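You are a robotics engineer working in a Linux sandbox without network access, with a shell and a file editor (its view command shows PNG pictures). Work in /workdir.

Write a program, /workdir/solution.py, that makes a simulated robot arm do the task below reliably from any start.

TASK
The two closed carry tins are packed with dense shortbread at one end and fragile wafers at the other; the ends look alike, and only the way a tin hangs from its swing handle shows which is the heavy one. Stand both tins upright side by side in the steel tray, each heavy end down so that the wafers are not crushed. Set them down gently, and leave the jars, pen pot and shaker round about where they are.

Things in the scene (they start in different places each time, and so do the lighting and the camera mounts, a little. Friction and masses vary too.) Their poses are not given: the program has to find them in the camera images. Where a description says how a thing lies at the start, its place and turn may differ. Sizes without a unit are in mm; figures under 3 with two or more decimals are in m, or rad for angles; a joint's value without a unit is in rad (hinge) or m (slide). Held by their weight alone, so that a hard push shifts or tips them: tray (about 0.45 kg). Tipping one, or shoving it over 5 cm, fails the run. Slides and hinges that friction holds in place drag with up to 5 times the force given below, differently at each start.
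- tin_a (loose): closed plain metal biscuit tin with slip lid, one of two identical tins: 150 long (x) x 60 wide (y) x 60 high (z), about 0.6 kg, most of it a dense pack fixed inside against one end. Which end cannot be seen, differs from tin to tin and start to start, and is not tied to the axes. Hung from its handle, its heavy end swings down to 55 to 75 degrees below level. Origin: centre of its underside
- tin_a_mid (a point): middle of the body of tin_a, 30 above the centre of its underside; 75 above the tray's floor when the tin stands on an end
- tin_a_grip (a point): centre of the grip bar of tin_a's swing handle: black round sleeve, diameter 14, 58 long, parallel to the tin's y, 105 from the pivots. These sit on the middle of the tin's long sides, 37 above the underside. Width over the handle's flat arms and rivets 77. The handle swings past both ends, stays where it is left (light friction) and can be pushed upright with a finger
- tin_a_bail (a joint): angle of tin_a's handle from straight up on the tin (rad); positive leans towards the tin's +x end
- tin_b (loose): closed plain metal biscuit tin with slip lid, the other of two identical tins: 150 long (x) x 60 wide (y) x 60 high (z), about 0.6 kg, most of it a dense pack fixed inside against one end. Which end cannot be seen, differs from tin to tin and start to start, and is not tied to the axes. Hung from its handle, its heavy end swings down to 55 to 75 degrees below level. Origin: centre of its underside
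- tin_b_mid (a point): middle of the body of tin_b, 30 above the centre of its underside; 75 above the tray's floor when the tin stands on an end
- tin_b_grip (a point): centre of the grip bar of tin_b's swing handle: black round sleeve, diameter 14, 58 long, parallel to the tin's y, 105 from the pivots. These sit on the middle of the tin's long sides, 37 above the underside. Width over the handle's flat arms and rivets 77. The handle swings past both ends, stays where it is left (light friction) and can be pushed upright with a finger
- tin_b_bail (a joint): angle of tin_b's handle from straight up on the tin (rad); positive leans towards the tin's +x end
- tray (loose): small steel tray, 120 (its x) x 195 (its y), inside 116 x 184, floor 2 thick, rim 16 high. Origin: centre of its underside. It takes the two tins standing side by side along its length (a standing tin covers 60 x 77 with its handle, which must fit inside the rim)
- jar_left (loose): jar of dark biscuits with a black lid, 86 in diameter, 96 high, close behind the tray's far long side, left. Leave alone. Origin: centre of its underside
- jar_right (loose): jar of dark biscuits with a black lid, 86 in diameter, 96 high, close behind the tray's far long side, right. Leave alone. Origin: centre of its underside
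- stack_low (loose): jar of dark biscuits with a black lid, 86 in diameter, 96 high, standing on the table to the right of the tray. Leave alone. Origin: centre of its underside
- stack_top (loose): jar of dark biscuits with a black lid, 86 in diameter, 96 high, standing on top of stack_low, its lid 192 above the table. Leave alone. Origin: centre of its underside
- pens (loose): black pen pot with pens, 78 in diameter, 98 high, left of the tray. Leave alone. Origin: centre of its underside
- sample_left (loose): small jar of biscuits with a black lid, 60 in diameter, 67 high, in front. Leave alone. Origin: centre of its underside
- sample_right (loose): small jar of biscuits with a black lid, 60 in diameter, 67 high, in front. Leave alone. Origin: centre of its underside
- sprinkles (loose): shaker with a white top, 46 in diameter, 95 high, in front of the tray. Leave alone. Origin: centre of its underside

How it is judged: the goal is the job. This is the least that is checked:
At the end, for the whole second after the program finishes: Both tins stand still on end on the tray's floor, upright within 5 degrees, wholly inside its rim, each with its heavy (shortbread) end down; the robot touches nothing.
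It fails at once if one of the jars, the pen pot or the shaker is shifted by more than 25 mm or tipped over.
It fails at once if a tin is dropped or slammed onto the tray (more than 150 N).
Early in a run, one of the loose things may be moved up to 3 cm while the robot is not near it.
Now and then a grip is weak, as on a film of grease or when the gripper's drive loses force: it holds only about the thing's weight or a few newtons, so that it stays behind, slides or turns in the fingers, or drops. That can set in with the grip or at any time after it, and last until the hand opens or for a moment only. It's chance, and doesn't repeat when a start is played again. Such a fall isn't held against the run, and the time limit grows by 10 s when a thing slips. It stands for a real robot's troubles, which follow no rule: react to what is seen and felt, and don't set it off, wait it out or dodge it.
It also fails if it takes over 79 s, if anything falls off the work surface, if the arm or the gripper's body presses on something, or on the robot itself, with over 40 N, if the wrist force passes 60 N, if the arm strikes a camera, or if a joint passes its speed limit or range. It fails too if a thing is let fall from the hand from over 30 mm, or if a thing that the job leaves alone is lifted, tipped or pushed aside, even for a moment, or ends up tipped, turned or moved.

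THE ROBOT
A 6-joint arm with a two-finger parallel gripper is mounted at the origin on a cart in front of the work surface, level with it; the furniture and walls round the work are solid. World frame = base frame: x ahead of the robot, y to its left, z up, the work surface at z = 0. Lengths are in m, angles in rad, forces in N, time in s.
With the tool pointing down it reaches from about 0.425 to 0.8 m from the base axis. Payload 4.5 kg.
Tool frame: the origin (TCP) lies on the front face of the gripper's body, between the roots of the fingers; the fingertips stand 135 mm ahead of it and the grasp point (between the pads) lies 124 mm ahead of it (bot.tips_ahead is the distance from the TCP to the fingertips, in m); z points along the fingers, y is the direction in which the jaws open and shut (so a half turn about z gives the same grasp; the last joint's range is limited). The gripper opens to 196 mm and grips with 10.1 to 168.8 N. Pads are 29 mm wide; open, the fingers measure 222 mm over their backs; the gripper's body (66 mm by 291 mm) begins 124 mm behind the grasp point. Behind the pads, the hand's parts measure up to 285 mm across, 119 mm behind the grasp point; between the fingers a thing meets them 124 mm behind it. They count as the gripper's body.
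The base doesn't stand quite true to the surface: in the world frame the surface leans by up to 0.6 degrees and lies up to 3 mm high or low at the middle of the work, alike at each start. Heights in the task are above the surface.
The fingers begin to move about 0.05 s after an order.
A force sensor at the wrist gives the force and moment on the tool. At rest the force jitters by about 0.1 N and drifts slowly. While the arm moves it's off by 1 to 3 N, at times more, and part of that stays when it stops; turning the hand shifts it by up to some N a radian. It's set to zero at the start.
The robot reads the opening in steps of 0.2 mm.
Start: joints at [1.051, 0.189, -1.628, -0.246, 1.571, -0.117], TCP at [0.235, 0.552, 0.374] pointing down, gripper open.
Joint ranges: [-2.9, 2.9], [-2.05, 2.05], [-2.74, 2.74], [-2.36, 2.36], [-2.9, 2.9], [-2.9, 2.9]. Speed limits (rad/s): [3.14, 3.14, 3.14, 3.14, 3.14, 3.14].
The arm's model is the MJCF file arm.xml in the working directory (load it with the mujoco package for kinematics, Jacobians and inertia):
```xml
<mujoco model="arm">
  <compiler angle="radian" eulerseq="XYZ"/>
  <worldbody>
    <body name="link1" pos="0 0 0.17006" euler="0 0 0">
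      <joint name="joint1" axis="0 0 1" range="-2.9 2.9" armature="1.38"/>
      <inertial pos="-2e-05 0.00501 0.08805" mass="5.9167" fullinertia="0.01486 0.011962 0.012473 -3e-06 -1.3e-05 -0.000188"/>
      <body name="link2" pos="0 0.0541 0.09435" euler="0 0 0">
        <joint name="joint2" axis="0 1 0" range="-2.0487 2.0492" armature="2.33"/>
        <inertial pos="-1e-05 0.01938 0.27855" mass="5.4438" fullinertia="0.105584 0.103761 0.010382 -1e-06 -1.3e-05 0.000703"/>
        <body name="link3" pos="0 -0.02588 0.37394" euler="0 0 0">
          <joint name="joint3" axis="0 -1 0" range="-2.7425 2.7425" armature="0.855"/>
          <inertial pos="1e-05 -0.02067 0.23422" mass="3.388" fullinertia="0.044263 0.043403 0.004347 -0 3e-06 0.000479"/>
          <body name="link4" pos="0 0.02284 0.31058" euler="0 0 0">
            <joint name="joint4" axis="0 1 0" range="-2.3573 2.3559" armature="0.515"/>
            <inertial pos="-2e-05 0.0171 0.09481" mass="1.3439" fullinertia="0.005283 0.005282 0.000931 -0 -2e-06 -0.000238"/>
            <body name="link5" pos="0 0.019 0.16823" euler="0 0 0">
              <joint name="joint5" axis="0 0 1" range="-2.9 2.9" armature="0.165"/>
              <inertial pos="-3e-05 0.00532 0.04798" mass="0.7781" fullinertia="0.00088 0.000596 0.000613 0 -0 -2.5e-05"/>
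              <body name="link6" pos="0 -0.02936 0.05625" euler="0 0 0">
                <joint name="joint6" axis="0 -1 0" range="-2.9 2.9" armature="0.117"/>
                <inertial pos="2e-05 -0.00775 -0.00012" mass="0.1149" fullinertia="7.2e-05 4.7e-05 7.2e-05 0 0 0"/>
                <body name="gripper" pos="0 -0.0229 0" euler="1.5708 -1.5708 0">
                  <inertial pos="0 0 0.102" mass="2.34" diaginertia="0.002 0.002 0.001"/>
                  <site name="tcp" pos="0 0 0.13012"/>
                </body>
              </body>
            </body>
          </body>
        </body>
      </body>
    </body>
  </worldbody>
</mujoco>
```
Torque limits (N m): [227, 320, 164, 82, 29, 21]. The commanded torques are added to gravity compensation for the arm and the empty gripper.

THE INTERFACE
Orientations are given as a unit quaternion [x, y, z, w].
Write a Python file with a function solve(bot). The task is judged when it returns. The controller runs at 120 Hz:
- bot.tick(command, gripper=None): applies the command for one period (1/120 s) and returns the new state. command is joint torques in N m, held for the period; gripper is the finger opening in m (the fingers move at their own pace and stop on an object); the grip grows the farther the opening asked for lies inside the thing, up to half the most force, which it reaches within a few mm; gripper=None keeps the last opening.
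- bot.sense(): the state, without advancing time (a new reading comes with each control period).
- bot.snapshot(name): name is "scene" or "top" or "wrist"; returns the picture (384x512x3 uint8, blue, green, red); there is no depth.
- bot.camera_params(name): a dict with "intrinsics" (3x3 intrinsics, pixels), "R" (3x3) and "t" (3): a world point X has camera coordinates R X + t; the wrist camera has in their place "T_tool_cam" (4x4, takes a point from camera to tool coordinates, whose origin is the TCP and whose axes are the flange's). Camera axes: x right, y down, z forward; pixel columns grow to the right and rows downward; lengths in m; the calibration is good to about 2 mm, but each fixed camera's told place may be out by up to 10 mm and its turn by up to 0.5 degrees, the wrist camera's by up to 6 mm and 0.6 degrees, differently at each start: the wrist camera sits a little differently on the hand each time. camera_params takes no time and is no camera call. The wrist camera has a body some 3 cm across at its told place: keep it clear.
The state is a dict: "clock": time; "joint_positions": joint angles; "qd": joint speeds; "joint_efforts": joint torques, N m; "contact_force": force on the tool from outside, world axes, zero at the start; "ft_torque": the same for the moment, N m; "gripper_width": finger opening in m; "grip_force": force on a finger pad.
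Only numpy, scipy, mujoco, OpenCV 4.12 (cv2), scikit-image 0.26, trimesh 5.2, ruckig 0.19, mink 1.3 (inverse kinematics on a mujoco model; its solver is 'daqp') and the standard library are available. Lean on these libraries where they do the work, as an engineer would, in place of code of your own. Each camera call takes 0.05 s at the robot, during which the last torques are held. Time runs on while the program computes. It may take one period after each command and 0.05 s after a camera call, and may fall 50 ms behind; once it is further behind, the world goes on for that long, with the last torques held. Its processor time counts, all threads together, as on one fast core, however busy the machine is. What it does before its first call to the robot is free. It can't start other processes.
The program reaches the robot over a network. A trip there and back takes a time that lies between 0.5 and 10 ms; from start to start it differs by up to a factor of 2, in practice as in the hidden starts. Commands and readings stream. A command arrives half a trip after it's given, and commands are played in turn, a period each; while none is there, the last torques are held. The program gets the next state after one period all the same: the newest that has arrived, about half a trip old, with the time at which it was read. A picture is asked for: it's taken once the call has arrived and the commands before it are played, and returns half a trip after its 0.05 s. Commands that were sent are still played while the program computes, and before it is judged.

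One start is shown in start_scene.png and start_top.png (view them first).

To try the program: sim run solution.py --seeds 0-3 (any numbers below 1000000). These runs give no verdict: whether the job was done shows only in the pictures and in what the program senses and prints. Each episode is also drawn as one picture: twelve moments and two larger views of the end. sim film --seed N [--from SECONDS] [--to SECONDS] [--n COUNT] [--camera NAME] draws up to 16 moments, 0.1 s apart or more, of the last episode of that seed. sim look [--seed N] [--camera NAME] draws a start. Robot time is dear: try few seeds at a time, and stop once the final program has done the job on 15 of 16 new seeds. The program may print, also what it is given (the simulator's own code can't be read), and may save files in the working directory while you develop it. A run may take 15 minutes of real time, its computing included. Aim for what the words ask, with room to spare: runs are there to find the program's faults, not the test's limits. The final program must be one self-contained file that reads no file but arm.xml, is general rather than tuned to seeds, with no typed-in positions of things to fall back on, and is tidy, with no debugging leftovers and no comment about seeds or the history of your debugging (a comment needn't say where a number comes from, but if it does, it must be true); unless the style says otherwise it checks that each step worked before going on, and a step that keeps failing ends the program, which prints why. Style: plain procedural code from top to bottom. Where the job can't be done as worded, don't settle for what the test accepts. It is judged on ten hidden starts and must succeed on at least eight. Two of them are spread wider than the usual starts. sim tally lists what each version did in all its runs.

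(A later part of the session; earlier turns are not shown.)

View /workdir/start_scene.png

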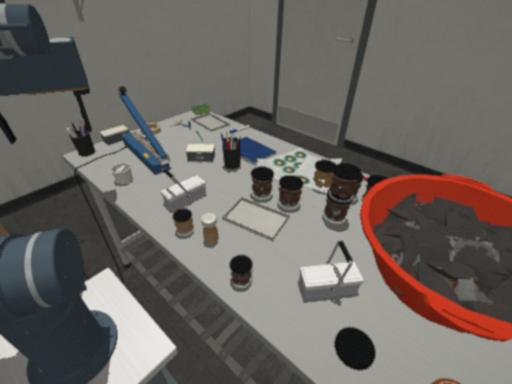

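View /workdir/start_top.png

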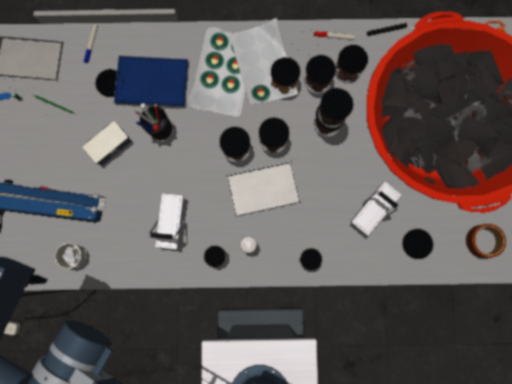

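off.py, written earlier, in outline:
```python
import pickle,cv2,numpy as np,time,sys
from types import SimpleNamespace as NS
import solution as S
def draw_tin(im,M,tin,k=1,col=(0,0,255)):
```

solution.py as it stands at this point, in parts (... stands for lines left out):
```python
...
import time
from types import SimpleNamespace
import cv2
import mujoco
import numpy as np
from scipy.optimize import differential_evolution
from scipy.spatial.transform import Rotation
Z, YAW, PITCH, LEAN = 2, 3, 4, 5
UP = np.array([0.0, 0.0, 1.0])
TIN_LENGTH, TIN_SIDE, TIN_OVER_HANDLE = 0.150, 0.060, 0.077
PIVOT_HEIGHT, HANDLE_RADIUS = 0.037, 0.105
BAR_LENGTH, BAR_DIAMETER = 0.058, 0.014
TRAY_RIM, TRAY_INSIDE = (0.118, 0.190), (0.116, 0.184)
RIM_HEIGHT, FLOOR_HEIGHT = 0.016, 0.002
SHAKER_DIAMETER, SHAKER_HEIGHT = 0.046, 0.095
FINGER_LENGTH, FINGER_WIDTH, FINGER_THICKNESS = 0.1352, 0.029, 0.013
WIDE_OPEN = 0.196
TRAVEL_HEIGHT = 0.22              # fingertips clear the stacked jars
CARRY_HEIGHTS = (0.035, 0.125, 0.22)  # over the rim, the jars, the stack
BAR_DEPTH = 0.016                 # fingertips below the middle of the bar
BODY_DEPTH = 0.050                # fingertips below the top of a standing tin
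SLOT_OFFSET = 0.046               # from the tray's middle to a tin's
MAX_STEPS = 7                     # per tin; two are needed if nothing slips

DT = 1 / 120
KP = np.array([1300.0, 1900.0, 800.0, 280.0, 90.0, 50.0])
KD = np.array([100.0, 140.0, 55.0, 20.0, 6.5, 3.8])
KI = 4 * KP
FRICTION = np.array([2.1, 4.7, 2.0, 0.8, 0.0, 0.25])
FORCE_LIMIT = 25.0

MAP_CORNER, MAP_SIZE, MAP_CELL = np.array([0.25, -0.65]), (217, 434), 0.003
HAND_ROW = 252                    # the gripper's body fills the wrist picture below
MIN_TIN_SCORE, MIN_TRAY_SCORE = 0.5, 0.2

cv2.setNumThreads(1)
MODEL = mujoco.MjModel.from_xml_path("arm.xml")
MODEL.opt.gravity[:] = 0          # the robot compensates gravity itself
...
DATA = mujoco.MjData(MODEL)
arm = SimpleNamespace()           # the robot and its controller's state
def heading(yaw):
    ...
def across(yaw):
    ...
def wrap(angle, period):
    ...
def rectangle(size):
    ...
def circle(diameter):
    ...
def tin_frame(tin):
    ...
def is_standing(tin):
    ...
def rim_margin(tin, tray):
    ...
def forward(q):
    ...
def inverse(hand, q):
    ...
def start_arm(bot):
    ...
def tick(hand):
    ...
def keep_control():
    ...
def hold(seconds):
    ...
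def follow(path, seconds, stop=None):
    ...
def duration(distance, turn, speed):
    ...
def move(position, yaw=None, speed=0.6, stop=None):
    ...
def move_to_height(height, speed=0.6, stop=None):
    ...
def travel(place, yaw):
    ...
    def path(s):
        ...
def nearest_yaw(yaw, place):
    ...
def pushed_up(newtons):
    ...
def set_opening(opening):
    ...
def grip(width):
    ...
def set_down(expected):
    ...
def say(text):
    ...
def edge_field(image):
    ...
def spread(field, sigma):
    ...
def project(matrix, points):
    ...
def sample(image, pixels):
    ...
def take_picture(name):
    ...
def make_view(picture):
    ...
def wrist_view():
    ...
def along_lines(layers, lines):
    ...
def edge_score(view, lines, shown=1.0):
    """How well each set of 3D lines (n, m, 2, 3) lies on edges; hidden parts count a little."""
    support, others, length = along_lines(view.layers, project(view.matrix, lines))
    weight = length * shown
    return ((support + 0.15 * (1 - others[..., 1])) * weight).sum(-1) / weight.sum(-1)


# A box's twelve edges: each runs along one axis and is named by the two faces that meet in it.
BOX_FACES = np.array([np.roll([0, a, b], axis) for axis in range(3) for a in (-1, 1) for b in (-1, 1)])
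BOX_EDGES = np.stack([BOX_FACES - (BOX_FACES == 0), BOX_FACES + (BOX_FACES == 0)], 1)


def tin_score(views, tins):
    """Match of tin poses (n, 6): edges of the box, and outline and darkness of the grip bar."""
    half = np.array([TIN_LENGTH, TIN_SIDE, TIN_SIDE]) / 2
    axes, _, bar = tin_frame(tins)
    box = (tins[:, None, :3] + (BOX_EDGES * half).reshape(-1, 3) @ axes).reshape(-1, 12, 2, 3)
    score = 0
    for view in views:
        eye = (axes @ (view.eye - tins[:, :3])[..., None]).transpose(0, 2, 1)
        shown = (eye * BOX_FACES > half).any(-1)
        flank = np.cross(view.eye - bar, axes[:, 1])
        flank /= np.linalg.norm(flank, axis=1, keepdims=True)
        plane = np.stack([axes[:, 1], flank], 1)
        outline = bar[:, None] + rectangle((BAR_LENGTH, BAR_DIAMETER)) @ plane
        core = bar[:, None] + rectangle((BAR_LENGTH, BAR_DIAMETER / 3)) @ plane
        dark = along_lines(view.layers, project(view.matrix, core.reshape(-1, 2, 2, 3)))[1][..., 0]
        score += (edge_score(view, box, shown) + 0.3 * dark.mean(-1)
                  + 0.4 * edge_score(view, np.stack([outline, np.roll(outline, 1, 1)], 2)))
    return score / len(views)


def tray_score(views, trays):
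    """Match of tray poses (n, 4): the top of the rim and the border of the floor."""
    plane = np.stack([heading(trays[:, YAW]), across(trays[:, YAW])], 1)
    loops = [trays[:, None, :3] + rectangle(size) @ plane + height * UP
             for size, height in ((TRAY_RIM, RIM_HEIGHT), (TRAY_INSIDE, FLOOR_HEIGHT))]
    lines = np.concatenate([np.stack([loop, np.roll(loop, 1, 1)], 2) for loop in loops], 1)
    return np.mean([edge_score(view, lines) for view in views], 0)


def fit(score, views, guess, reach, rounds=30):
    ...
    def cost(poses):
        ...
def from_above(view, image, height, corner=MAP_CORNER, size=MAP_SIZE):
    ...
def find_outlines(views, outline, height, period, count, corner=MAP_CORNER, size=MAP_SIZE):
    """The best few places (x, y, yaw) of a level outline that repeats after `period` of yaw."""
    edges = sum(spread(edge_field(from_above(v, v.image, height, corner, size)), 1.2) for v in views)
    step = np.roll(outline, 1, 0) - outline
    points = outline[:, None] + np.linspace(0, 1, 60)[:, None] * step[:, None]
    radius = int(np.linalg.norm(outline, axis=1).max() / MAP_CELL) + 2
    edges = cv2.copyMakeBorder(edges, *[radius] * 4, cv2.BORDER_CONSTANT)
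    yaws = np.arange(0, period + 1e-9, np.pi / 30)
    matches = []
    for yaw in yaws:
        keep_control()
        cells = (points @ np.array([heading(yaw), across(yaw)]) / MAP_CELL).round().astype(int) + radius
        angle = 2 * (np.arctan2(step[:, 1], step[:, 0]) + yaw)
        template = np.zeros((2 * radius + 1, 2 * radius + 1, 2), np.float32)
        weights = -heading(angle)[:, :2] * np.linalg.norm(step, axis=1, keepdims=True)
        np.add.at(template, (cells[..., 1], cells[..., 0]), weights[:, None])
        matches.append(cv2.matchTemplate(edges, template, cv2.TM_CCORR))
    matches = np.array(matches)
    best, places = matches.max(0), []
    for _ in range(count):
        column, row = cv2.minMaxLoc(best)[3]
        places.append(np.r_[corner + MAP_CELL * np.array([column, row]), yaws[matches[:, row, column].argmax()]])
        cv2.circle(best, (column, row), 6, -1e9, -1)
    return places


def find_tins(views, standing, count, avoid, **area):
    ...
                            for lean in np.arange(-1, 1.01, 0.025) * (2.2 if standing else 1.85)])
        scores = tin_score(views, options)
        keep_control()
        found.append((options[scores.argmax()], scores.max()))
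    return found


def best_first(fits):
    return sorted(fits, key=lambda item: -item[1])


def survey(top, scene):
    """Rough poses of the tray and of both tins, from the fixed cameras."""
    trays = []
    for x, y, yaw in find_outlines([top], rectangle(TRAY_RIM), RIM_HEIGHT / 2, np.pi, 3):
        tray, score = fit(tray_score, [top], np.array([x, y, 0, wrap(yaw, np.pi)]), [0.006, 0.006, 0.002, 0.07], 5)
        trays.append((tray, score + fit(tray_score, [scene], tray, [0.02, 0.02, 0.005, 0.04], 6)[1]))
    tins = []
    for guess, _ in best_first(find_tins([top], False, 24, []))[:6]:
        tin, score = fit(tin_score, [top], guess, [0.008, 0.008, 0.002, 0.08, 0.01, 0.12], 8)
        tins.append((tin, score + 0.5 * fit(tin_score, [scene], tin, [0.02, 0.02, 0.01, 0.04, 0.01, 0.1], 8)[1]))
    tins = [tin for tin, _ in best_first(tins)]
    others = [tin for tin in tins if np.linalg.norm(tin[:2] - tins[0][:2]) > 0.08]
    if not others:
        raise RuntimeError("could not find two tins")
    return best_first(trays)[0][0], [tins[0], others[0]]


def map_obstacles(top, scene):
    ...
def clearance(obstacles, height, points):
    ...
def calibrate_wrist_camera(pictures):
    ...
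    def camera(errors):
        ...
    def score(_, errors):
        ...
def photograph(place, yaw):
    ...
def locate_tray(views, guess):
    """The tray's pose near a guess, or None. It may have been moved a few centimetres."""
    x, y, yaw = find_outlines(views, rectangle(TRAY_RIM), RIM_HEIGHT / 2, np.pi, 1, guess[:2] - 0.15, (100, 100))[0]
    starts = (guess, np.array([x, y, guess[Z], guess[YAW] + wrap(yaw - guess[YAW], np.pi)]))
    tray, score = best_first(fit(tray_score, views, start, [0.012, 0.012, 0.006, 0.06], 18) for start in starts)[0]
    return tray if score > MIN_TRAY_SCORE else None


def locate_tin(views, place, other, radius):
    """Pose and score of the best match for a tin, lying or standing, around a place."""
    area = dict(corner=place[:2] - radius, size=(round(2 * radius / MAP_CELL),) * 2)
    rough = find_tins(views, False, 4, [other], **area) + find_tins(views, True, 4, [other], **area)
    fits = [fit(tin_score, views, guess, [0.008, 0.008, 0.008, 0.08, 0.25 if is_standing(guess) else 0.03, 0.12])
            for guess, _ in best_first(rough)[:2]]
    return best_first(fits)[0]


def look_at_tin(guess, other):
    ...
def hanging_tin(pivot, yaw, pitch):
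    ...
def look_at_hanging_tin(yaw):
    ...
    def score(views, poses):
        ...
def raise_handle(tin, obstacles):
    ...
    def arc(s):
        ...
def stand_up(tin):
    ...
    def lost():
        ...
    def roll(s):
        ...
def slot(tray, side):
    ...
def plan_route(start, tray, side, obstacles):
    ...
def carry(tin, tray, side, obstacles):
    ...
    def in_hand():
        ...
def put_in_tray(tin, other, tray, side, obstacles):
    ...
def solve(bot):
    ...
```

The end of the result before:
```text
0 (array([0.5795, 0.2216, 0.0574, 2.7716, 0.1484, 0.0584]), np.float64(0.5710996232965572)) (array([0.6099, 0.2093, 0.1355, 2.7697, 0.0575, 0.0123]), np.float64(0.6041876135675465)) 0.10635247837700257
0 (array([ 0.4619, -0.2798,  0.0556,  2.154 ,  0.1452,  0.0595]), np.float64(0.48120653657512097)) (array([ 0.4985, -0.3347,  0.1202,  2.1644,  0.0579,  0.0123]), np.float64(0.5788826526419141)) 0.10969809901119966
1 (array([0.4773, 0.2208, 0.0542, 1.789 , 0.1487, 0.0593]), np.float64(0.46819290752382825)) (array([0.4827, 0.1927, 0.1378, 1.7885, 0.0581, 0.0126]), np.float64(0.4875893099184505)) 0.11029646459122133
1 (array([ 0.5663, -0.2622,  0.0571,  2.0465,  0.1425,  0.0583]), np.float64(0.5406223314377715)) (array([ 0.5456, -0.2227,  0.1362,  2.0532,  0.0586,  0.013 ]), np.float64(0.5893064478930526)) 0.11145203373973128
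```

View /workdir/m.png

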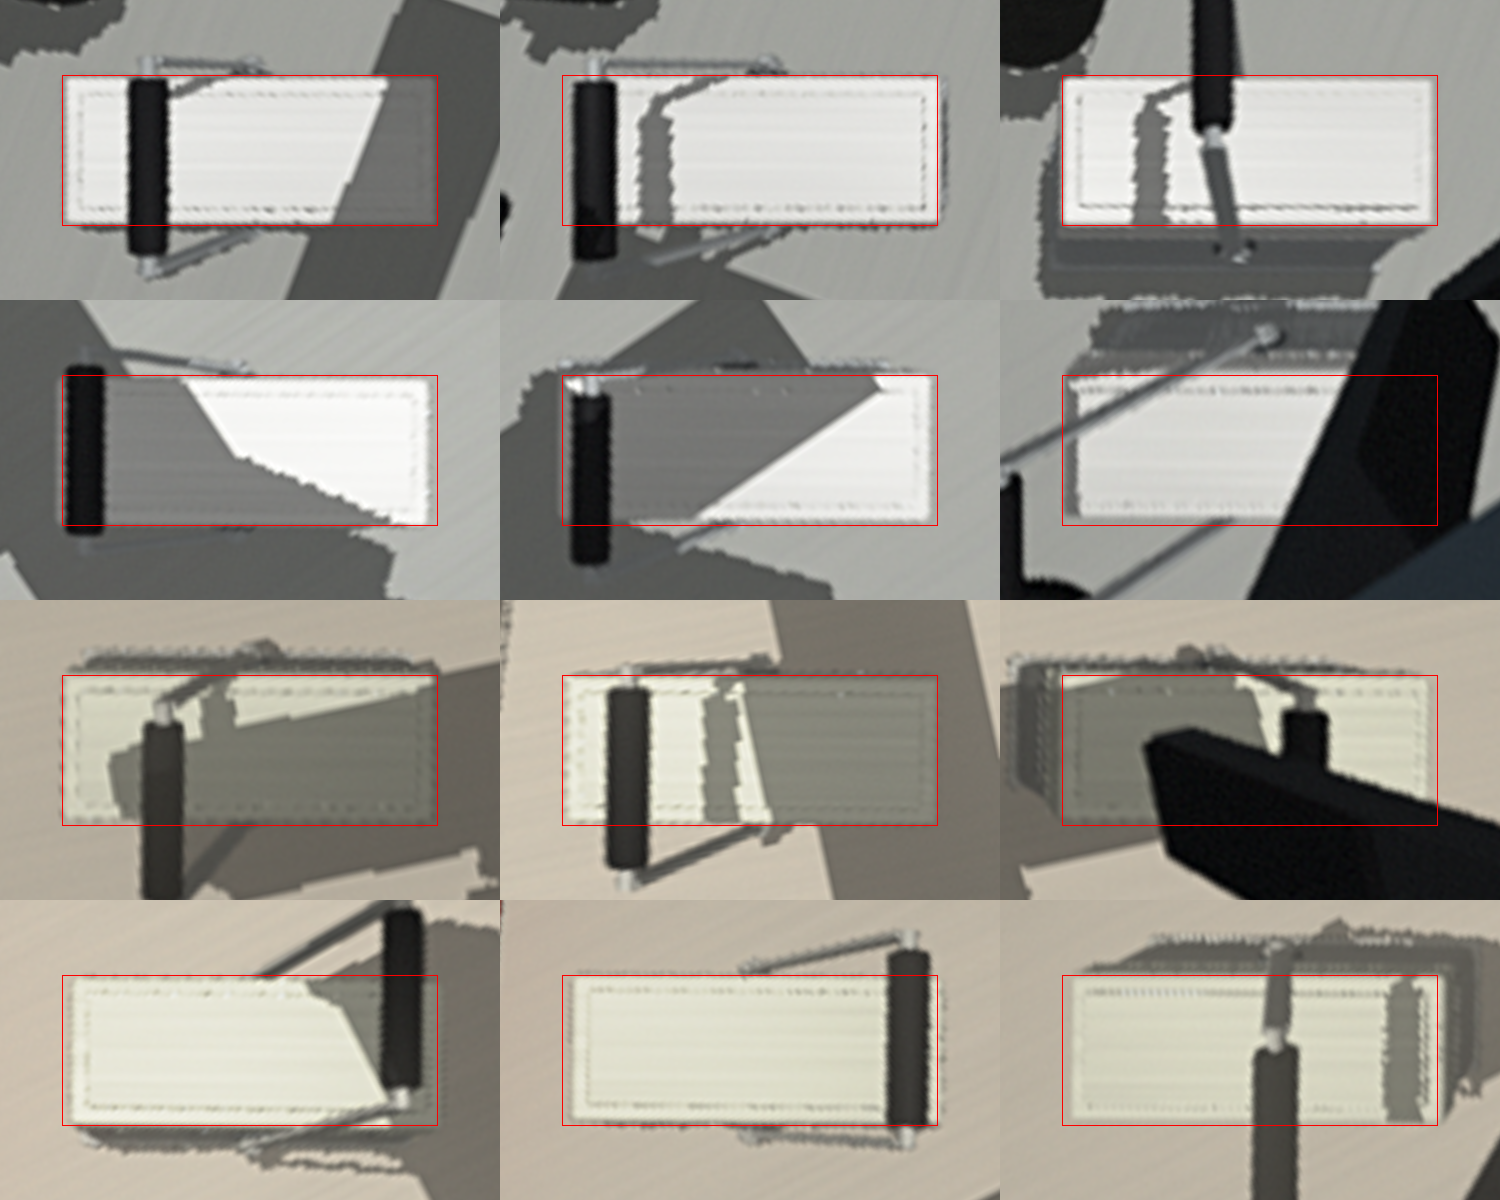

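```bash
cd /workdir; python - <<'E'
s=open('solution.py').read()
s=s.replace("half = np.array([TIN_LENGTH, TIN_SIDE, TIN_SIDE]) / 2\n","half = np.array([TIN_LENGTH - 0.003, TIN_SIDE - 0.002, TIN_SIDE - 0.002]) / 2  # rounded edges\n")
s=s.replace("rectangle((BAR_LENGTH, BAR_DIAMETER)) @ plane","rectangle((BAR_LENGTH, BAR_DIAMETER - 0.001)) @ plane")
s=s.replace("[0.008, 0.008, 0.008, 0.08, 0.25 if is_standing(guess) else 0.03, 0.12])","[0.008, 0.008, 0.008, 0.08, 0.2, 0.12] if is_standing(guess)\n                else [0.008, 0.008, 0.003, 0.08, 0.01, 0.12])")
s=s.replace("starts = (guess, np.array([x, y, guess[Z], guess","starts = (guess * [1, 1, 0, 1], np.array([x, y, 0, guess").replace("[0.012, 0.012, 0.006, 0.06], 18","[0.012, 0.012, 0.003, 0.06], 18")
open('solution.py','w').write(s)
E
cat > t.py <<'E'
from off import *
D=pickle.load(open('data/p1_0.pkl','rb'));out=[]
sc=S.make_view(NS(image=np.full((384,512,3),100,np.uint8),params=D['cams']['scene']))
bf=S.best_first
def b2(f):
    r=bf(f);print(np.array([x[1] for x in r[:4]]).round(2),end=' ');return r
S.best_first=b2
for i in range(10,46):
    top=S.make_view(NS(image=cv2.imread(f'tops/{i}.png'),params=D['cams']['top']));print(i,end=' ')
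    tray,tins=S.survey(top,sc);print();im=top.image.copy();H=S.map_obstacles(top,sc)
    for c in cv2.findContours((H>0).astype(np.uint8),cv2.RETR_LIST,cv2.CHAIN_APPROX_NONE)[0]:
        p=c[:,0]*S.MAP_CELL+S.MAP_CORNER;cv2.polylines(im,[S.project(top.matrix,np.c_[p,p[:,0]*0+.06]).round().astype(np.int32)],True,(0,255,255))
    for t in tins:draw_tin(im,top.matrix,t)
    draw_tray(im,top.matrix,tray);out.append(im[90:290,80:464])
cv2.imwrite('m.png',np.vstack([np.hstack(out[i:i+4]) for i in range(0,36,4)]))
E
python t.py
```

View /workdir/m.png

```text
10 [0.99 0.97 0.89 0.77] [1.05 0.98 0.92 0.81] [0.62 0.48 0.37] 
11 [0.99 0.97 0.92 0.89] [1.06 1.04 0.96 0.96] [0.7  0.69 0.66] 
12 [0.96 0.92 0.9  0.88] [1.06 0.98 0.92 0.92] [0.59 0.45 0.44] 
13 [1.06 0.96 0.94 0.83] [1.1  1.04 1.01 0.89] [0.73 0.42 0.42] 
14 [0.97 0.91 0.86 0.8 ] [1.03 1.03 0.95 0.94] [0.6  0.48 0.37] 
15 [1.03 0.96 0.96 0.92] [1.09 0.98 0.97 0.96] [0.68 0.56 0.47] 
16 [0.99 0.9  0.88 0.83] [1.1  0.98 0.98 0.97] [0.59 0.49 0.35] 
17 [1.09 0.98 0.95 0.89] [1.14 1.07 1.06 1.04] [0.64 0.41 0.38] 
18 [0.99 0.96 0.88 0.87] [1.1  1.04 1.   0.96] [0.6  0.5  0.33] 
19 [0.93 0.93 0.84 0.82] [1.01 0.98 0.89 0.87] [0.59 0.48 0.48] 
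20 [0.96 0.83 0.82 0.77] [1.   0.92 0.86 0.8 ] [0.7  0.64 0.39] 
21 [0.93 0.88 0.81 0.78] [0.98 0.96 0.89 0.89] [0.6  0.49 0.34] 
22 [1.05 1.03 0.91 0.9 ] [1.11 1.06 1.03 0.97] [0.55 0.53 0.41] 
23 [0.87 0.87 0.86 0.85] [0.95 0.94 0.9  0.86] [0.63 0.62 0.42] 
24 [1.03 0.94 0.94 0.89] [1.08 1.02 1.02 1.01] [0.83 0.48 0.4 ] 
25 [0.88 0.84 0.83 0.83] [0.91 0.87 0.87 0.86] [0.55 0.53 0.46] 
26 [0.91 0.91 0.87 0.86] [1.   0.99 0.9  0.89] [0.53 0.49 0.33] 
27 [0.93 0.89 0.89 0.88] [1.04 0.95 0.94 0.94] [0.57 0.39 0.35] 
28 [1.03 1.01 0.98 0.9 ] [1.06 1.06 1.04 0.95] [0.65 0.53 0.36] 
29 [0.99 0.95 0.94 0.8 ] [1.07 1.06 1.01 0.9 ] [0.58 0.47 0.37] 
30 [0.99 0.93 0.93 0.88] [1.03 0.96 0.94 0.9 ] [0.62 0.51 0.47] 
31 [0.99 0.97 0.93 0.92] [1.02 1.   0.96 0.96] 
Traceback (most recent call last):
  File "/workdir/t.py", line 10, in <module>
    tray,tins=S.survey(top,sc);print();im=top.image.copy();H=S.map_obstacles(top,sc)
              ~~~~~~~~^^^^^^^^
  File "/workdir/solution.py", line 476, in survey
    raise RuntimeError("could not find two tins")
RuntimeError: could not find two tins
```

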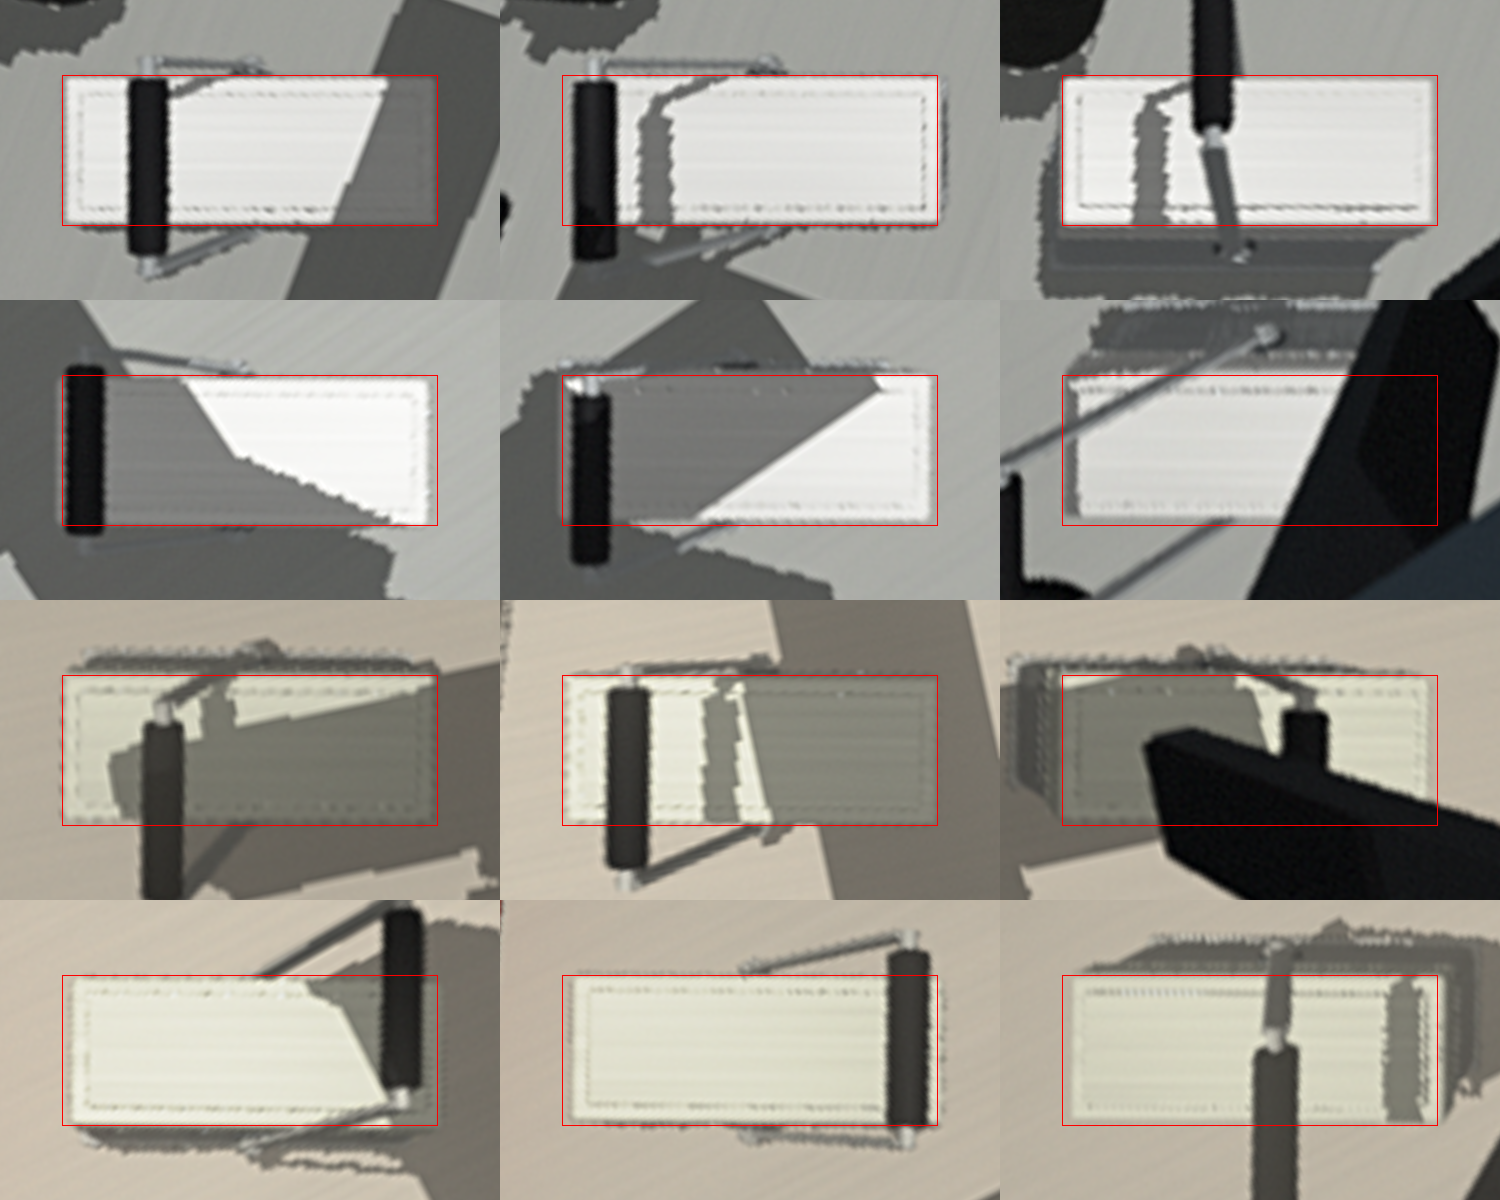

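```bash
cd /workdir; python - <<'E'
s=open('solution.py').read()
s=s.replace('''        core = bar[:, None] + rectangle((BAR_LENGTH, BAR_DIAMETER / 3)) @ plane
        dark = along_lines(view.layers, project(view.matrix, core.reshape(-1, 2, 2, 3)))[1][..., 0]
        score += (edge_score(view, box, shown) + 0.3 * dark.mean(-1)
                  + 0.4 * edge_score(view, np.stack([outline, np.roll(outline, 1, 1)], 2)))
''','''        core, beside = (darkness(view, bar[:, None] + rectangle((BAR_LENGTH, width)) @ plane)
                        for width in (BAR_DIAMETER / 3, BAR_DIAMETER * 2))
        score += (edge_score(view, box, shown) - 0.3 * darkness(view, inside).mean(-1) ** 2
                  + 0.4 * edge_score(view, np.stack([outline, np.roll(outline, 1, 1)], 2))
                  + 0.3 * (core.mean(-1) - beside.min(-1)))
''')
s=s.replace('''    score = 0
    for view in views:
        eye''','''    inside = tins[:, None, :3] + rectangle((TIN_LENGTH, TIN_SIDE / 2)) @ axes[:, :2]
    score = 0
    for view in views:
        eye''')
s=s.replace('"""Match of tin poses (n, 6): edges of the box, and outline and darkness of the grip bar."""','"""Match of tin poses (n, 6): the edges of a light box and the outline of a dark bar."""')
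s=s.replace('''# A box's twelve''','''def darkness(view, corners):
    """Mean darkness along two opposite sides of 3D rectangles (n, 4, 3)."""
    return along_lines(view.layers, project(view.matrix, corners.reshape(-1, 2, 2, 3)))[1][..., 0]


# A box's twelve''')
s=s.replace('''def best_first(fits):
    return sorted(fits, key=lambda item: -item[1])
''','''def best_first(fits, apart=0.0):
    """Fits (pose, score) by falling score, without those nearer than `apart` to a better one."""
    kept = []
    for pose, score in sorted(fits, key=lambda item: -item[1]):
        if all(np.linalg.norm(pose[:2] - better[:2]) >= apart for better, _ in kept):
            kept.append((pose, score))
    return kept
''')
s=s.replace("best_first(find_tins([top], False, 24, []))[:6]","best_first(find_tins([top], False, 60, []), 0.06)[:6]")
s=s.replace('''    tins = [tin for tin, _ in best_first(tins)]
    others = [tin for tin in tins if np.linalg.norm(tin[:2] - tins[0][:2]) > 0.08]
    if not others:
        raise RuntimeError("could not find two tins")
    return best_first(trays)[0][0], [tins[0], others[0]]
''','''    tins = [tin for tin, _ in best_first(tins, 0.13)[:2]]
    if len(tins) < 2:
        raise RuntimeError("could not find two tins")
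    return best_first(trays)[0][0], tins
''')
s=s.replace('''    best, places = matches.max(0), []
''','''    best, places = matches.max(0), []
    rows, columns = np.indices(best.shape) * MAP_CELL
    distance = np.hypot(corner[0] + columns, corner[1] + rows)
    best[(distance < REACH[0]) | (distance > REACH[1])] = -1e9
''')
s=s.replace("FORCE_LIMIT = 25.0\n","FORCE_LIMIT = 25.0\nREACH = (0.34, 0.82)              # from the base axis\n")
s=s.replace('''    return np.mean([edge_score(view, lines) for view in views], 0)''','''    inside = trays[:, None, :3] + 0.5 * rectangle(TRAY_INSIDE) @ plane
    return np.mean([edge_score(view, lines) - 0.3 * darkness(view, inside).mean(-1) ** 2 for view in views], 0)''').replace("the top of the rim and the border of the floor.","the top of the rim and the border of a light floor.")
open('solution.py','w').write(s)
E
sed -i 's/def b2(f):/def b2(f,a=0):/; s/r=bf(f);/r=bf(f,a);/' t.py; rm m.png; python t.py
```

View /workdir/m.png

```text
10 [0.99 0.89 0.6  0.57] [1.05 0.92 0.74 0.61] [0.62 0.36 0.35] 
11 [0.92 0.89 0.72 0.7 ] [0.96 0.96 0.75 0.75] [0.7  0.69 0.41] 
12 [0.96 0.92 0.59 0.56] [1.05 0.98 0.72 0.65] [0.59 0.45 0.44] 
13 [1.06 0.96 0.65 0.57] [1.09 1.01 0.66 0.59] [0.73 0.42 0.41] 
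14 [0.97 0.91 0.54 0.5 ] [1.03 0.95 0.61 0.58] [0.6  0.32 0.31] 
15 [1.03 0.91 0.51 0.36] [1.09 0.98 0.65 0.38] [0.68 0.56 0.34] 
16 [0.99 0.9  0.57 0.55] [1.1  0.98 0.72 0.65] [0.59 0.3  0.29] 
17 [1.09 0.98 0.7  0.56] [1.14 1.04 0.73 0.68] [0.64 0.4  0.37] 
18 [0.99 0.96 0.57 0.53] [1.1  1.   0.67 0.66] [0.6  0.51 0.33] 
19 [0.93 0.93 0.56 0.55] [1.01 0.98 0.69 0.66] [0.59 0.33 0.32] 
20 [0.96 0.82 0.75 0.58] [1.   0.86 0.78 0.72] [0.7  0.64 0.37] 
21 [0.93 0.88 0.56 0.51] [0.98 0.96 0.7  0.66] [0.6  0.37 0.34] 
22 [1.04 0.91 0.65 0.51] [1.06 0.97 0.73 0.65] [0.55 0.4  0.36] 
23 [0.87 0.83 0.68 0.67] [0.95 0.94 0.7  0.68] [0.63 0.62 0.42] 
24 [1.03 0.94 0.73 0.54] [1.08 1.03 0.75 0.66] [0.83 0.48 0.33] 
25 [0.83 0.79 0.7  0.58] [0.87 0.87 0.72 0.69] [0.55 0.53 0.44] 
26 [0.91 0.91 0.57 0.54] [1.   0.99 0.7  0.6 ] [0.53 0.32 0.32] 
27 [0.93 0.89 0.61 0.61] [1.03 0.95 0.73 0.64] [0.57 0.32 0.32] 
28 [1.03 1.01 0.58 0.55] [1.06 1.04 0.7  0.64] [0.65 0.36 0.33] 
29 [0.99 0.95 0.7  0.62] [1.07 1.06 0.69 0.66] [0.58 0.37 0.35] 
30 [0.98 0.88 0.58 0.5 ] [1.02 0.9  0.7  0.59] [0.62 0.51 0.47] 
31 [0.86 0.85 0.59 0.56] [0.93 0.9  0.67 0.65] [0.66 0.29 0.27] 
32 [1.01 0.92 0.52 0.51] [1.05 1.02 0.64 0.62] [0.61 0.36 0.2 ] 
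33 [1.09 0.89 0.52 0.5 ] [1.14 0.96 0.63 0.55] [0.66 0.37 0.35] 
34 [0.97 0.93 0.65 0.55] [1.01 0.99 0.69 0.69] [0.63 0.48 0.35] 
35 [0.97 0.73 0.64 0.6 ] [1.1  0.83 0.72 0.69] [0.61 0.32 0.3 ] 
36 [1.13 0.89 0.86 0.55] [1.15 0.95 0.65 0.61] [0.63 0.41 0.36] 
37 [0.97 0.97 0.56 0.51] [1.02 1.01 0.67 0.66] [0.52 0.33 0.31] 
38 [0.92 0.89 0.59 0.52] [1.01 0.9  0.63 0.62] [0.56 0.37 0.35] 
39 [0.97 0.9  0.8  0.56] [1.   1.   0.67 0.66] [0.63 0.55 0.3 ] 
40 [1.05 1.   0.55 0.55] [1.07 1.01 0.66 0.65] [0.67 0.39 0.35] 
41 [0.98 0.88 0.66 0.58] [1.01 0.92 0.69 0.65] [0.59 0.33 0.29] 
42 [0.88 0.85 0.71 0.53] [0.94 0.93 0.66 0.57] [0.58 0.51 0.35] 
43 [1.05 0.94 0.72 0.7 ] [1.08 1.01 0.73 0.67] [0.64 0.36 0.24] 
44 [0.94 0.94 0.78 0.56] [0.99 0.96 0.69 0.65] [0.7  0.49 0.38] 
45 [1.   0.93 0.63 0.54] [1.1  0.95 0.67 0.65] [0.63 0.34 0.34]
```

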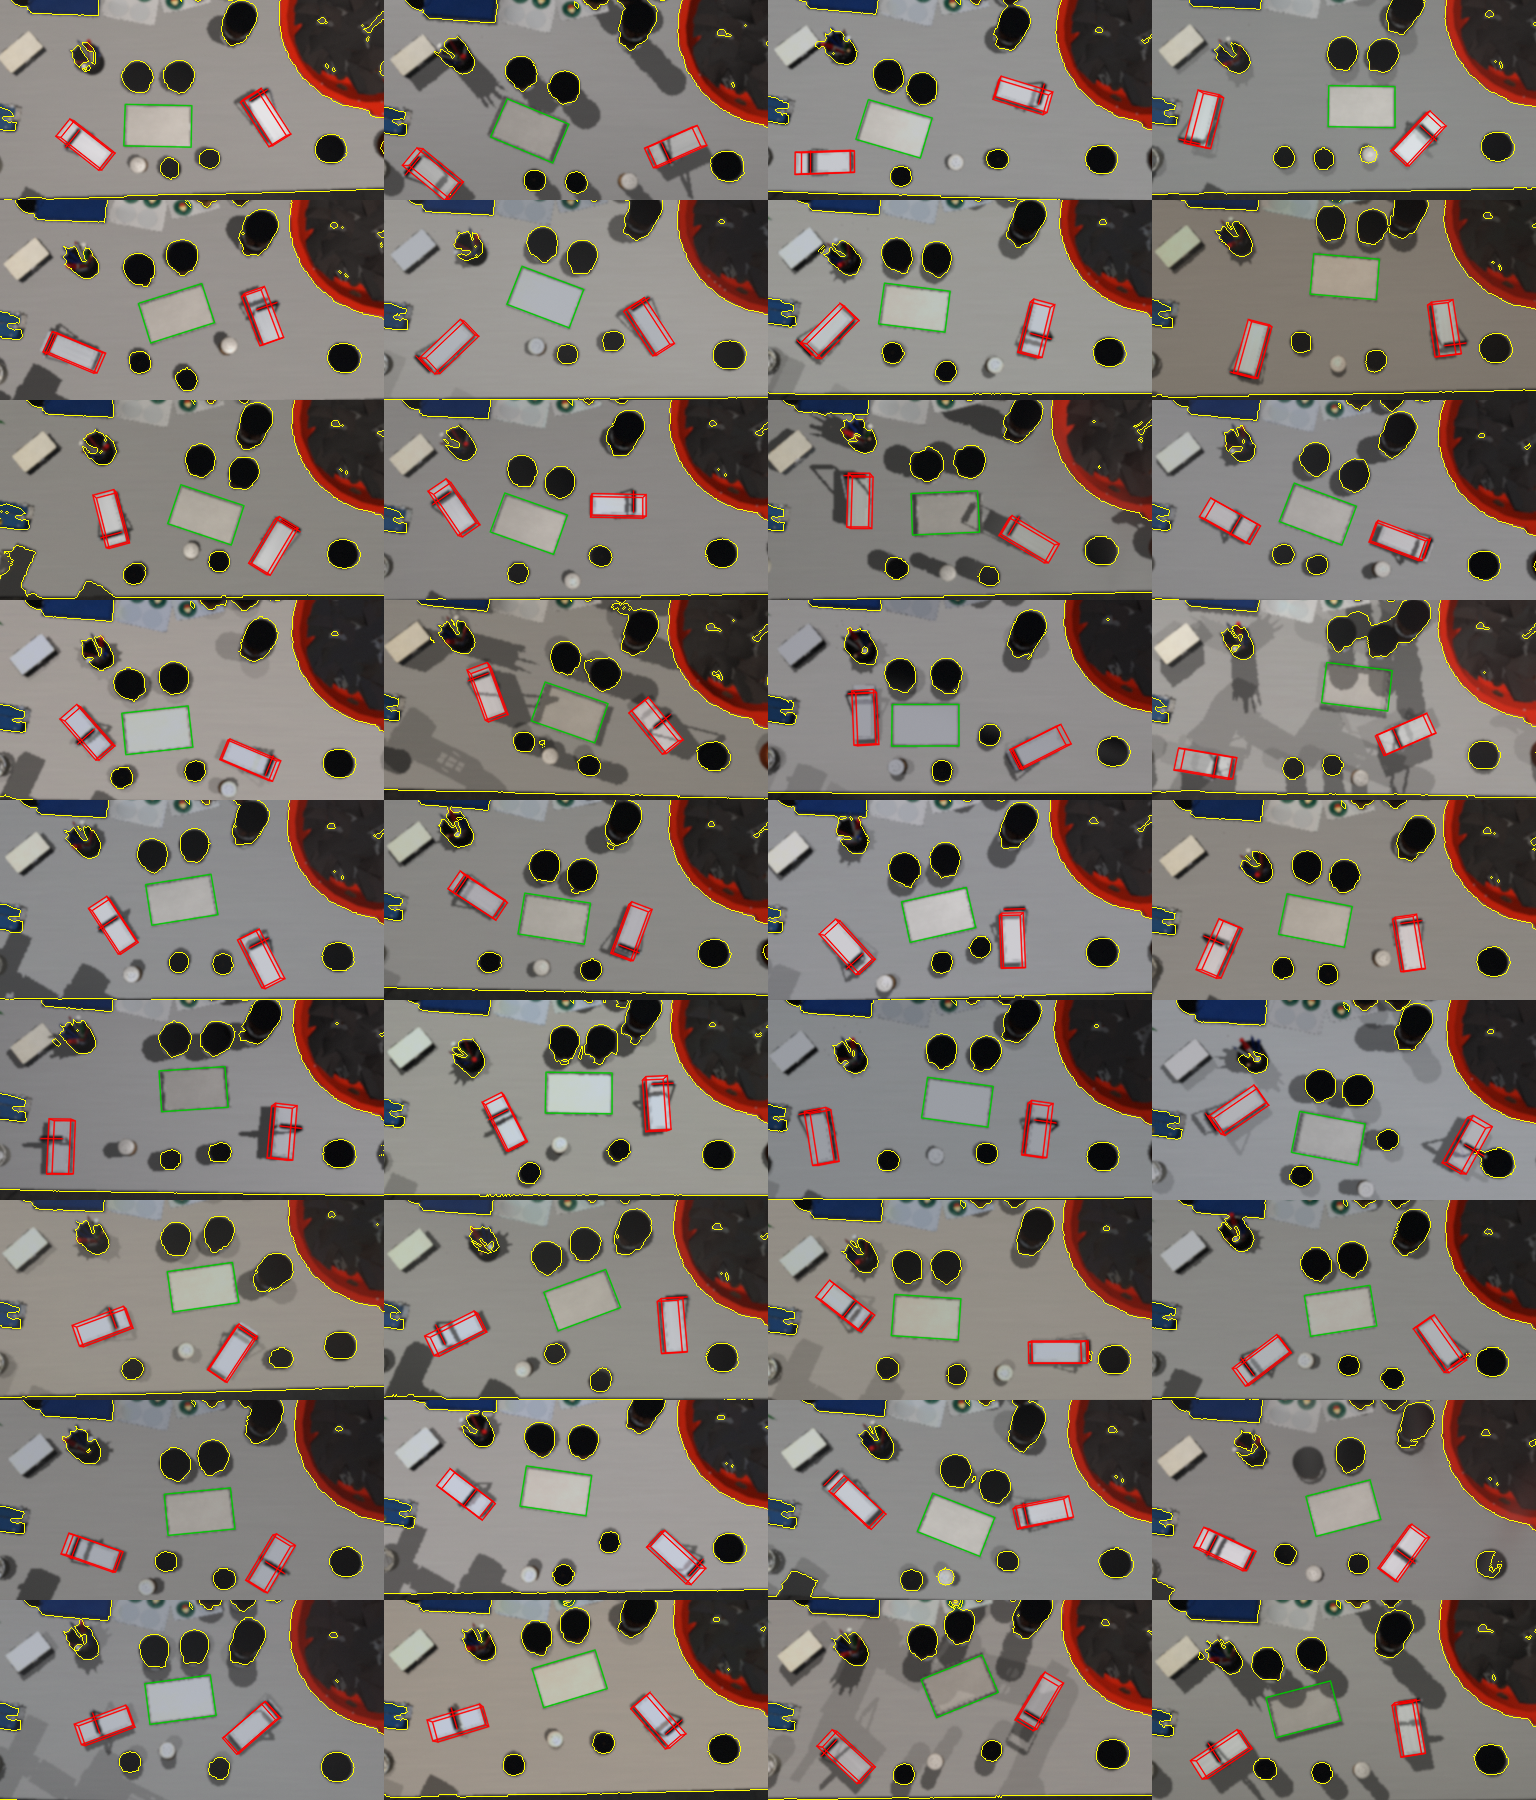

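```bash
cd /workdir; cat > t2.py <<'E'
from off import *
D=pickle.load(open('data/p1_0.pkl','rb'))
S.REACH=(.28,.82)
def rs(d):
    def f(views,p):
        l=p[:,None]+np.c_[S.circle(d),np.zeros(24)]
        return S.edge_score(views[0],np.stack([l,np.roll(l,1,1)],2))
    return f
for i in range(10,46):
    top=S.make_view(NS(image=cv2.imread(f'tops/{i}.png'),params=D['cams']['top']));print(i,end=' ')
    for p in S.find_outlines([top],S.circle(.046),.095,0,5):
        q=np.r_[p[:2],.095];print('(%.2f %.2f s%.2f sh%.2f)'%(*p[:2],rs(.046)([top],q[None])[0],S.sample(top.shade,S.project(top.matrix,q[None]))[0]),end=' ')
    print()
E
python t2.py
```

```text
10 (0.45 -0.56 s0.67 sh1.02) (0.39 0.05 s0.58 sh0.23) (0.42 -0.07 s0.53 sh0.23) (0.40 0.12 s0.54 sh1.38) (0.46 -0.56 s0.54 sh1.01) 
11 (0.35 -0.02 s0.58 sh0.07) (0.36 0.09 s0.57 sh0.11) (0.35 -0.16 s0.61 sh1.20) (0.39 0.51 s0.49 sh1.02) (0.39 -0.60 s0.52 sh0.93) 
12 (0.42 -0.12 s0.65 sh0.12) (0.37 0.14 s0.62 sh0.07) (0.40 -0.57 s0.58 sh1.01) (0.42 0.51 s0.53 sh1.15) (0.41 -0.00 s0.53 sh1.33) 
13 (0.43 -0.09 s0.59 sh1.53) (0.45 -0.61 s0.58 sh1.01) (0.42 0.14 s0.54 sh0.22) (0.41 0.03 s0.50 sh0.21) (0.47 -0.61 s0.51 sh1.01) 
14 (0.44 -0.60 s0.63 sh1.01) (0.36 -0.01 s0.55 sh0.09) (0.40 0.12 s0.57 sh0.09) (0.45 -0.12 s0.54 sh1.43) (0.38 0.50 s0.49 sh1.20) 
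15 (0.42 -0.60 s0.70 sh1.03) (0.44 -0.60 s0.61 sh1.03) (0.43 0.01 s0.53 sh0.25) (0.45 0.08 s0.56 sh1.14) (0.40 0.50 s0.51 sh1.05) 
16 (0.38 0.02 s0.64 sh0.08) (0.43 0.16 s0.64 sh0.09) (0.44 -0.59 s0.64 sh1.00) (0.41 0.49 s0.51 sh1.08) (0.40 -0.11 s0.48 sh1.24) 
17 (0.40 -0.10 s0.53 sh0.21) (0.46 -0.60 s0.58 sh0.98) (0.40 -0.00 s0.51 sh1.38) (0.44 -0.60 s0.53 sh0.98) (0.45 0.09 s0.48 sh0.23) 
18 (0.37 0.13 s0.62 sh0.10) (0.41 -0.09 s0.59 sh0.08) (0.44 -0.02 s0.48 sh1.42) (0.74 0.24 s0.44 sh0.09) (0.34 0.25 s0.41 sh0.40) 
19 (0.42 -0.08 s0.64 sh0.17) (0.43 -0.58 s0.61 sh1.01) (0.37 0.13 s0.51 sh0.23) (0.36 -0.01 s0.51 sh1.43) (0.45 -0.58 s0.52 sh1.02) 
20 (0.39 0.15 s0.57 sh0.09) (0.37 -0.10 s0.49 sh0.26) (0.43 -0.58 s0.55 sh0.45) (0.42 0.20 s0.47 sh0.44) (0.41 0.09 s0.46 sh0.45) 
21 (0.39 -0.56 s0.71 sh1.01) (0.40 0.05 s0.54 sh0.22) (0.40 0.52 s0.57 sh1.09) (0.43 0.14 s0.51 sh0.24) (0.42 0.15 s0.47 sh0.25) 
22 (0.38 -0.03 s0.65 sh0.08) (0.37 0.17 s0.62 sh0.10) (0.34 -0.11 s0.58 sh1.19) (0.40 0.50 s0.51 sh1.10) (0.42 -0.58 s0.49 sh0.97) 
23 (0.46 0.12 s0.63 sh0.08) (0.40 -0.05 s0.59 sh0.07) (0.42 0.05 s0.55 sh1.35) (0.43 -0.55 s0.60 sh0.60) (0.43 0.53 s0.50 sh1.03) 
24 (0.39 0.03 s0.61 sh0.09) (0.46 -0.09 s0.55 sh0.07) (0.42 0.50 s0.55 sh1.04) (0.44 -0.60 s0.59 sh1.00) (0.48 -0.09 s0.52 sh0.13) 
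25 (0.43 -0.57 s0.68 sh0.55) (0.40 0.01 s0.53 sh0.20) (0.39 0.11 s0.53 sh0.22) (0.42 0.54 s0.46 sh1.12) (0.36 -0.06 s0.47 sh1.15) 
26 (0.40 -0.10 s0.54 sh0.20) (0.40 0.02 s0.53 sh0.18) (0.37 0.14 s0.50 sh1.37) (0.42 -0.58 s0.51 sh1.01) (0.44 -0.58 s0.49 sh1.01) 
27 (0.43 -0.55 s0.71 sh1.00) (0.39 -0.06 s0.63 sh0.08) (0.41 0.21 s0.62 sh0.07) (0.43 0.52 s0.55 sh1.18) (0.39 0.07 s0.52 sh1.37) 
28 (0.41 0.03 s0.59 sh0.08) (0.45 -0.07 s0.58 sh0.09) (0.43 -0.58 s0.64 sh1.00) (0.35 0.18 s0.61 sh1.34) (0.39 0.53 s0.50 sh1.14) 
29 (0.38 0.03 s0.63 sh0.09) (0.39 0.14 s0.60 sh0.08) (0.42 -0.12 s0.55 sh1.39) (0.40 -0.59 s0.53 sh1.00) (0.39 0.50 s0.49 sh0.66) 
30 (0.43 -0.10 s0.57 sh0.10) (0.42 0.03 s0.54 sh0.17) (0.45 0.15 s0.52 sh1.25) (0.42 -0.05 s0.46 sh0.45) (0.44 0.19 s0.45 sh0.47) 
31 (0.42 -0.57 s0.72 sh1.00) (0.44 -0.14 s0.60 sh0.10) (0.38 0.10 s0.58 sh0.08) (0.45 0.03 s0.50 sh1.32) (0.41 0.51 s0.54 sh1.11) 
32 (0.41 0.17 s0.59 sh0.08) (0.43 -0.09 s0.62 sh0.08) (0.42 -0.57 s0.59 sh1.00) (0.44 -0.58 s0.53 sh1.00) (0.42 0.05 s0.48 sh1.16) 
33 (0.37 0.09 s0.64 sh0.08) (0.47 -0.14 s0.61 sh0.06) (0.82 -0.01 s0.65 sh0.99) (0.38 0.48 s0.56 sh1.12) (0.40 -0.61 s0.56 sh0.61) 
34 (0.46 -0.59 s0.72 sh1.00) (0.44 -0.00 s0.52 sh1.26) (0.39 0.15 s0.51 sh0.26) (0.45 -0.59 s0.57 sh0.99) (0.42 -0.26 s0.47 sh0.26) 
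35 (0.37 -0.09 s0.51 sh0.24) (0.43 0.04 s0.49 sh0.28) (0.35 -0.08 s0.48 sh0.23) (0.40 0.51 s0.48 sh1.15) (0.39 0.12 s0.48 sh1.34) 
36 (0.37 -0.01 s0.56 sh0.20) (0.43 -0.60 s0.59 sh0.99) (0.39 0.49 s0.54 sh1.09) (0.38 -0.14 s0.55 sh1.23) (0.39 0.17 s0.55 sh0.19) 
37 (0.40 -0.03 s0.65 sh0.08) (0.36 -0.15 s0.59 sh0.07) (0.40 0.50 s0.46 sh1.21) (0.41 0.08 s0.47 sh1.28) (0.40 -0.59 s0.50 sh0.98) 
38 (0.36 -0.11 s0.57 sh0.19) (0.41 0.05 s0.50 sh0.20) (0.39 0.50 s0.48 sh1.16) (0.34 0.10 s0.47 sh1.23) (0.41 0.03 s0.42 sh0.20) 
39 (0.37 0.02 s0.65 sh0.10) (0.46 -0.11 s0.62 sh0.08) (0.41 0.48 s0.50 sh0.71) (0.37 0.10 s0.47 sh1.26) (0.44 -0.60 s0.49 sh1.00) 
40 (0.37 0.02 s0.55 sh1.37) (0.42 -0.61 s0.56 sh0.99) (0.36 0.11 s0.50 sh0.21) (0.41 0.49 s0.48 sh1.13) (0.41 -0.15 s0.47 sh0.20) 
41 (0.43 0.14 s0.56 sh0.15) (0.38 0.06 s0.54 sh1.44) (0.40 -0.06 s0.52 sh0.17) (0.82 0.00 s0.55 sh1.14) (0.73 0.25 s0.47 sh0.17) 
42 (0.39 -0.58 s0.62 sh0.98) (0.44 0.05 s0.50 sh1.29) (0.39 -0.09 s0.50 sh0.24) (0.40 0.52 s0.48 sh1.17) (0.41 0.15 s0.47 sh0.24) 
43 (0.46 -0.09 s0.64 sh0.11) (0.40 0.15 s0.61 sh0.07) (0.44 -0.59 s0.61 sh1.00) (0.46 -0.59 s0.55 sh1.01) (0.47 0.04 s0.51 sh1.29) 
44 (0.44 -0.10 s0.61 sh0.09) (0.38 0.13 s0.58 sh0.07) (0.41 0.05 s0.55 sh1.32) (0.39 -0.08 s0.49 sh0.59) (0.42 -0.60 s0.57 sh0.89) 
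45 (0.38 0.04 s0.62 sh0.08) (0.39 0.19 s0.57 sh0.09) (0.39 -0.07 s0.53 sh1.23) (0.39 0.51 s0.49 sh0.99) (0.41 -0.59 s0.52 sh0.88)
```

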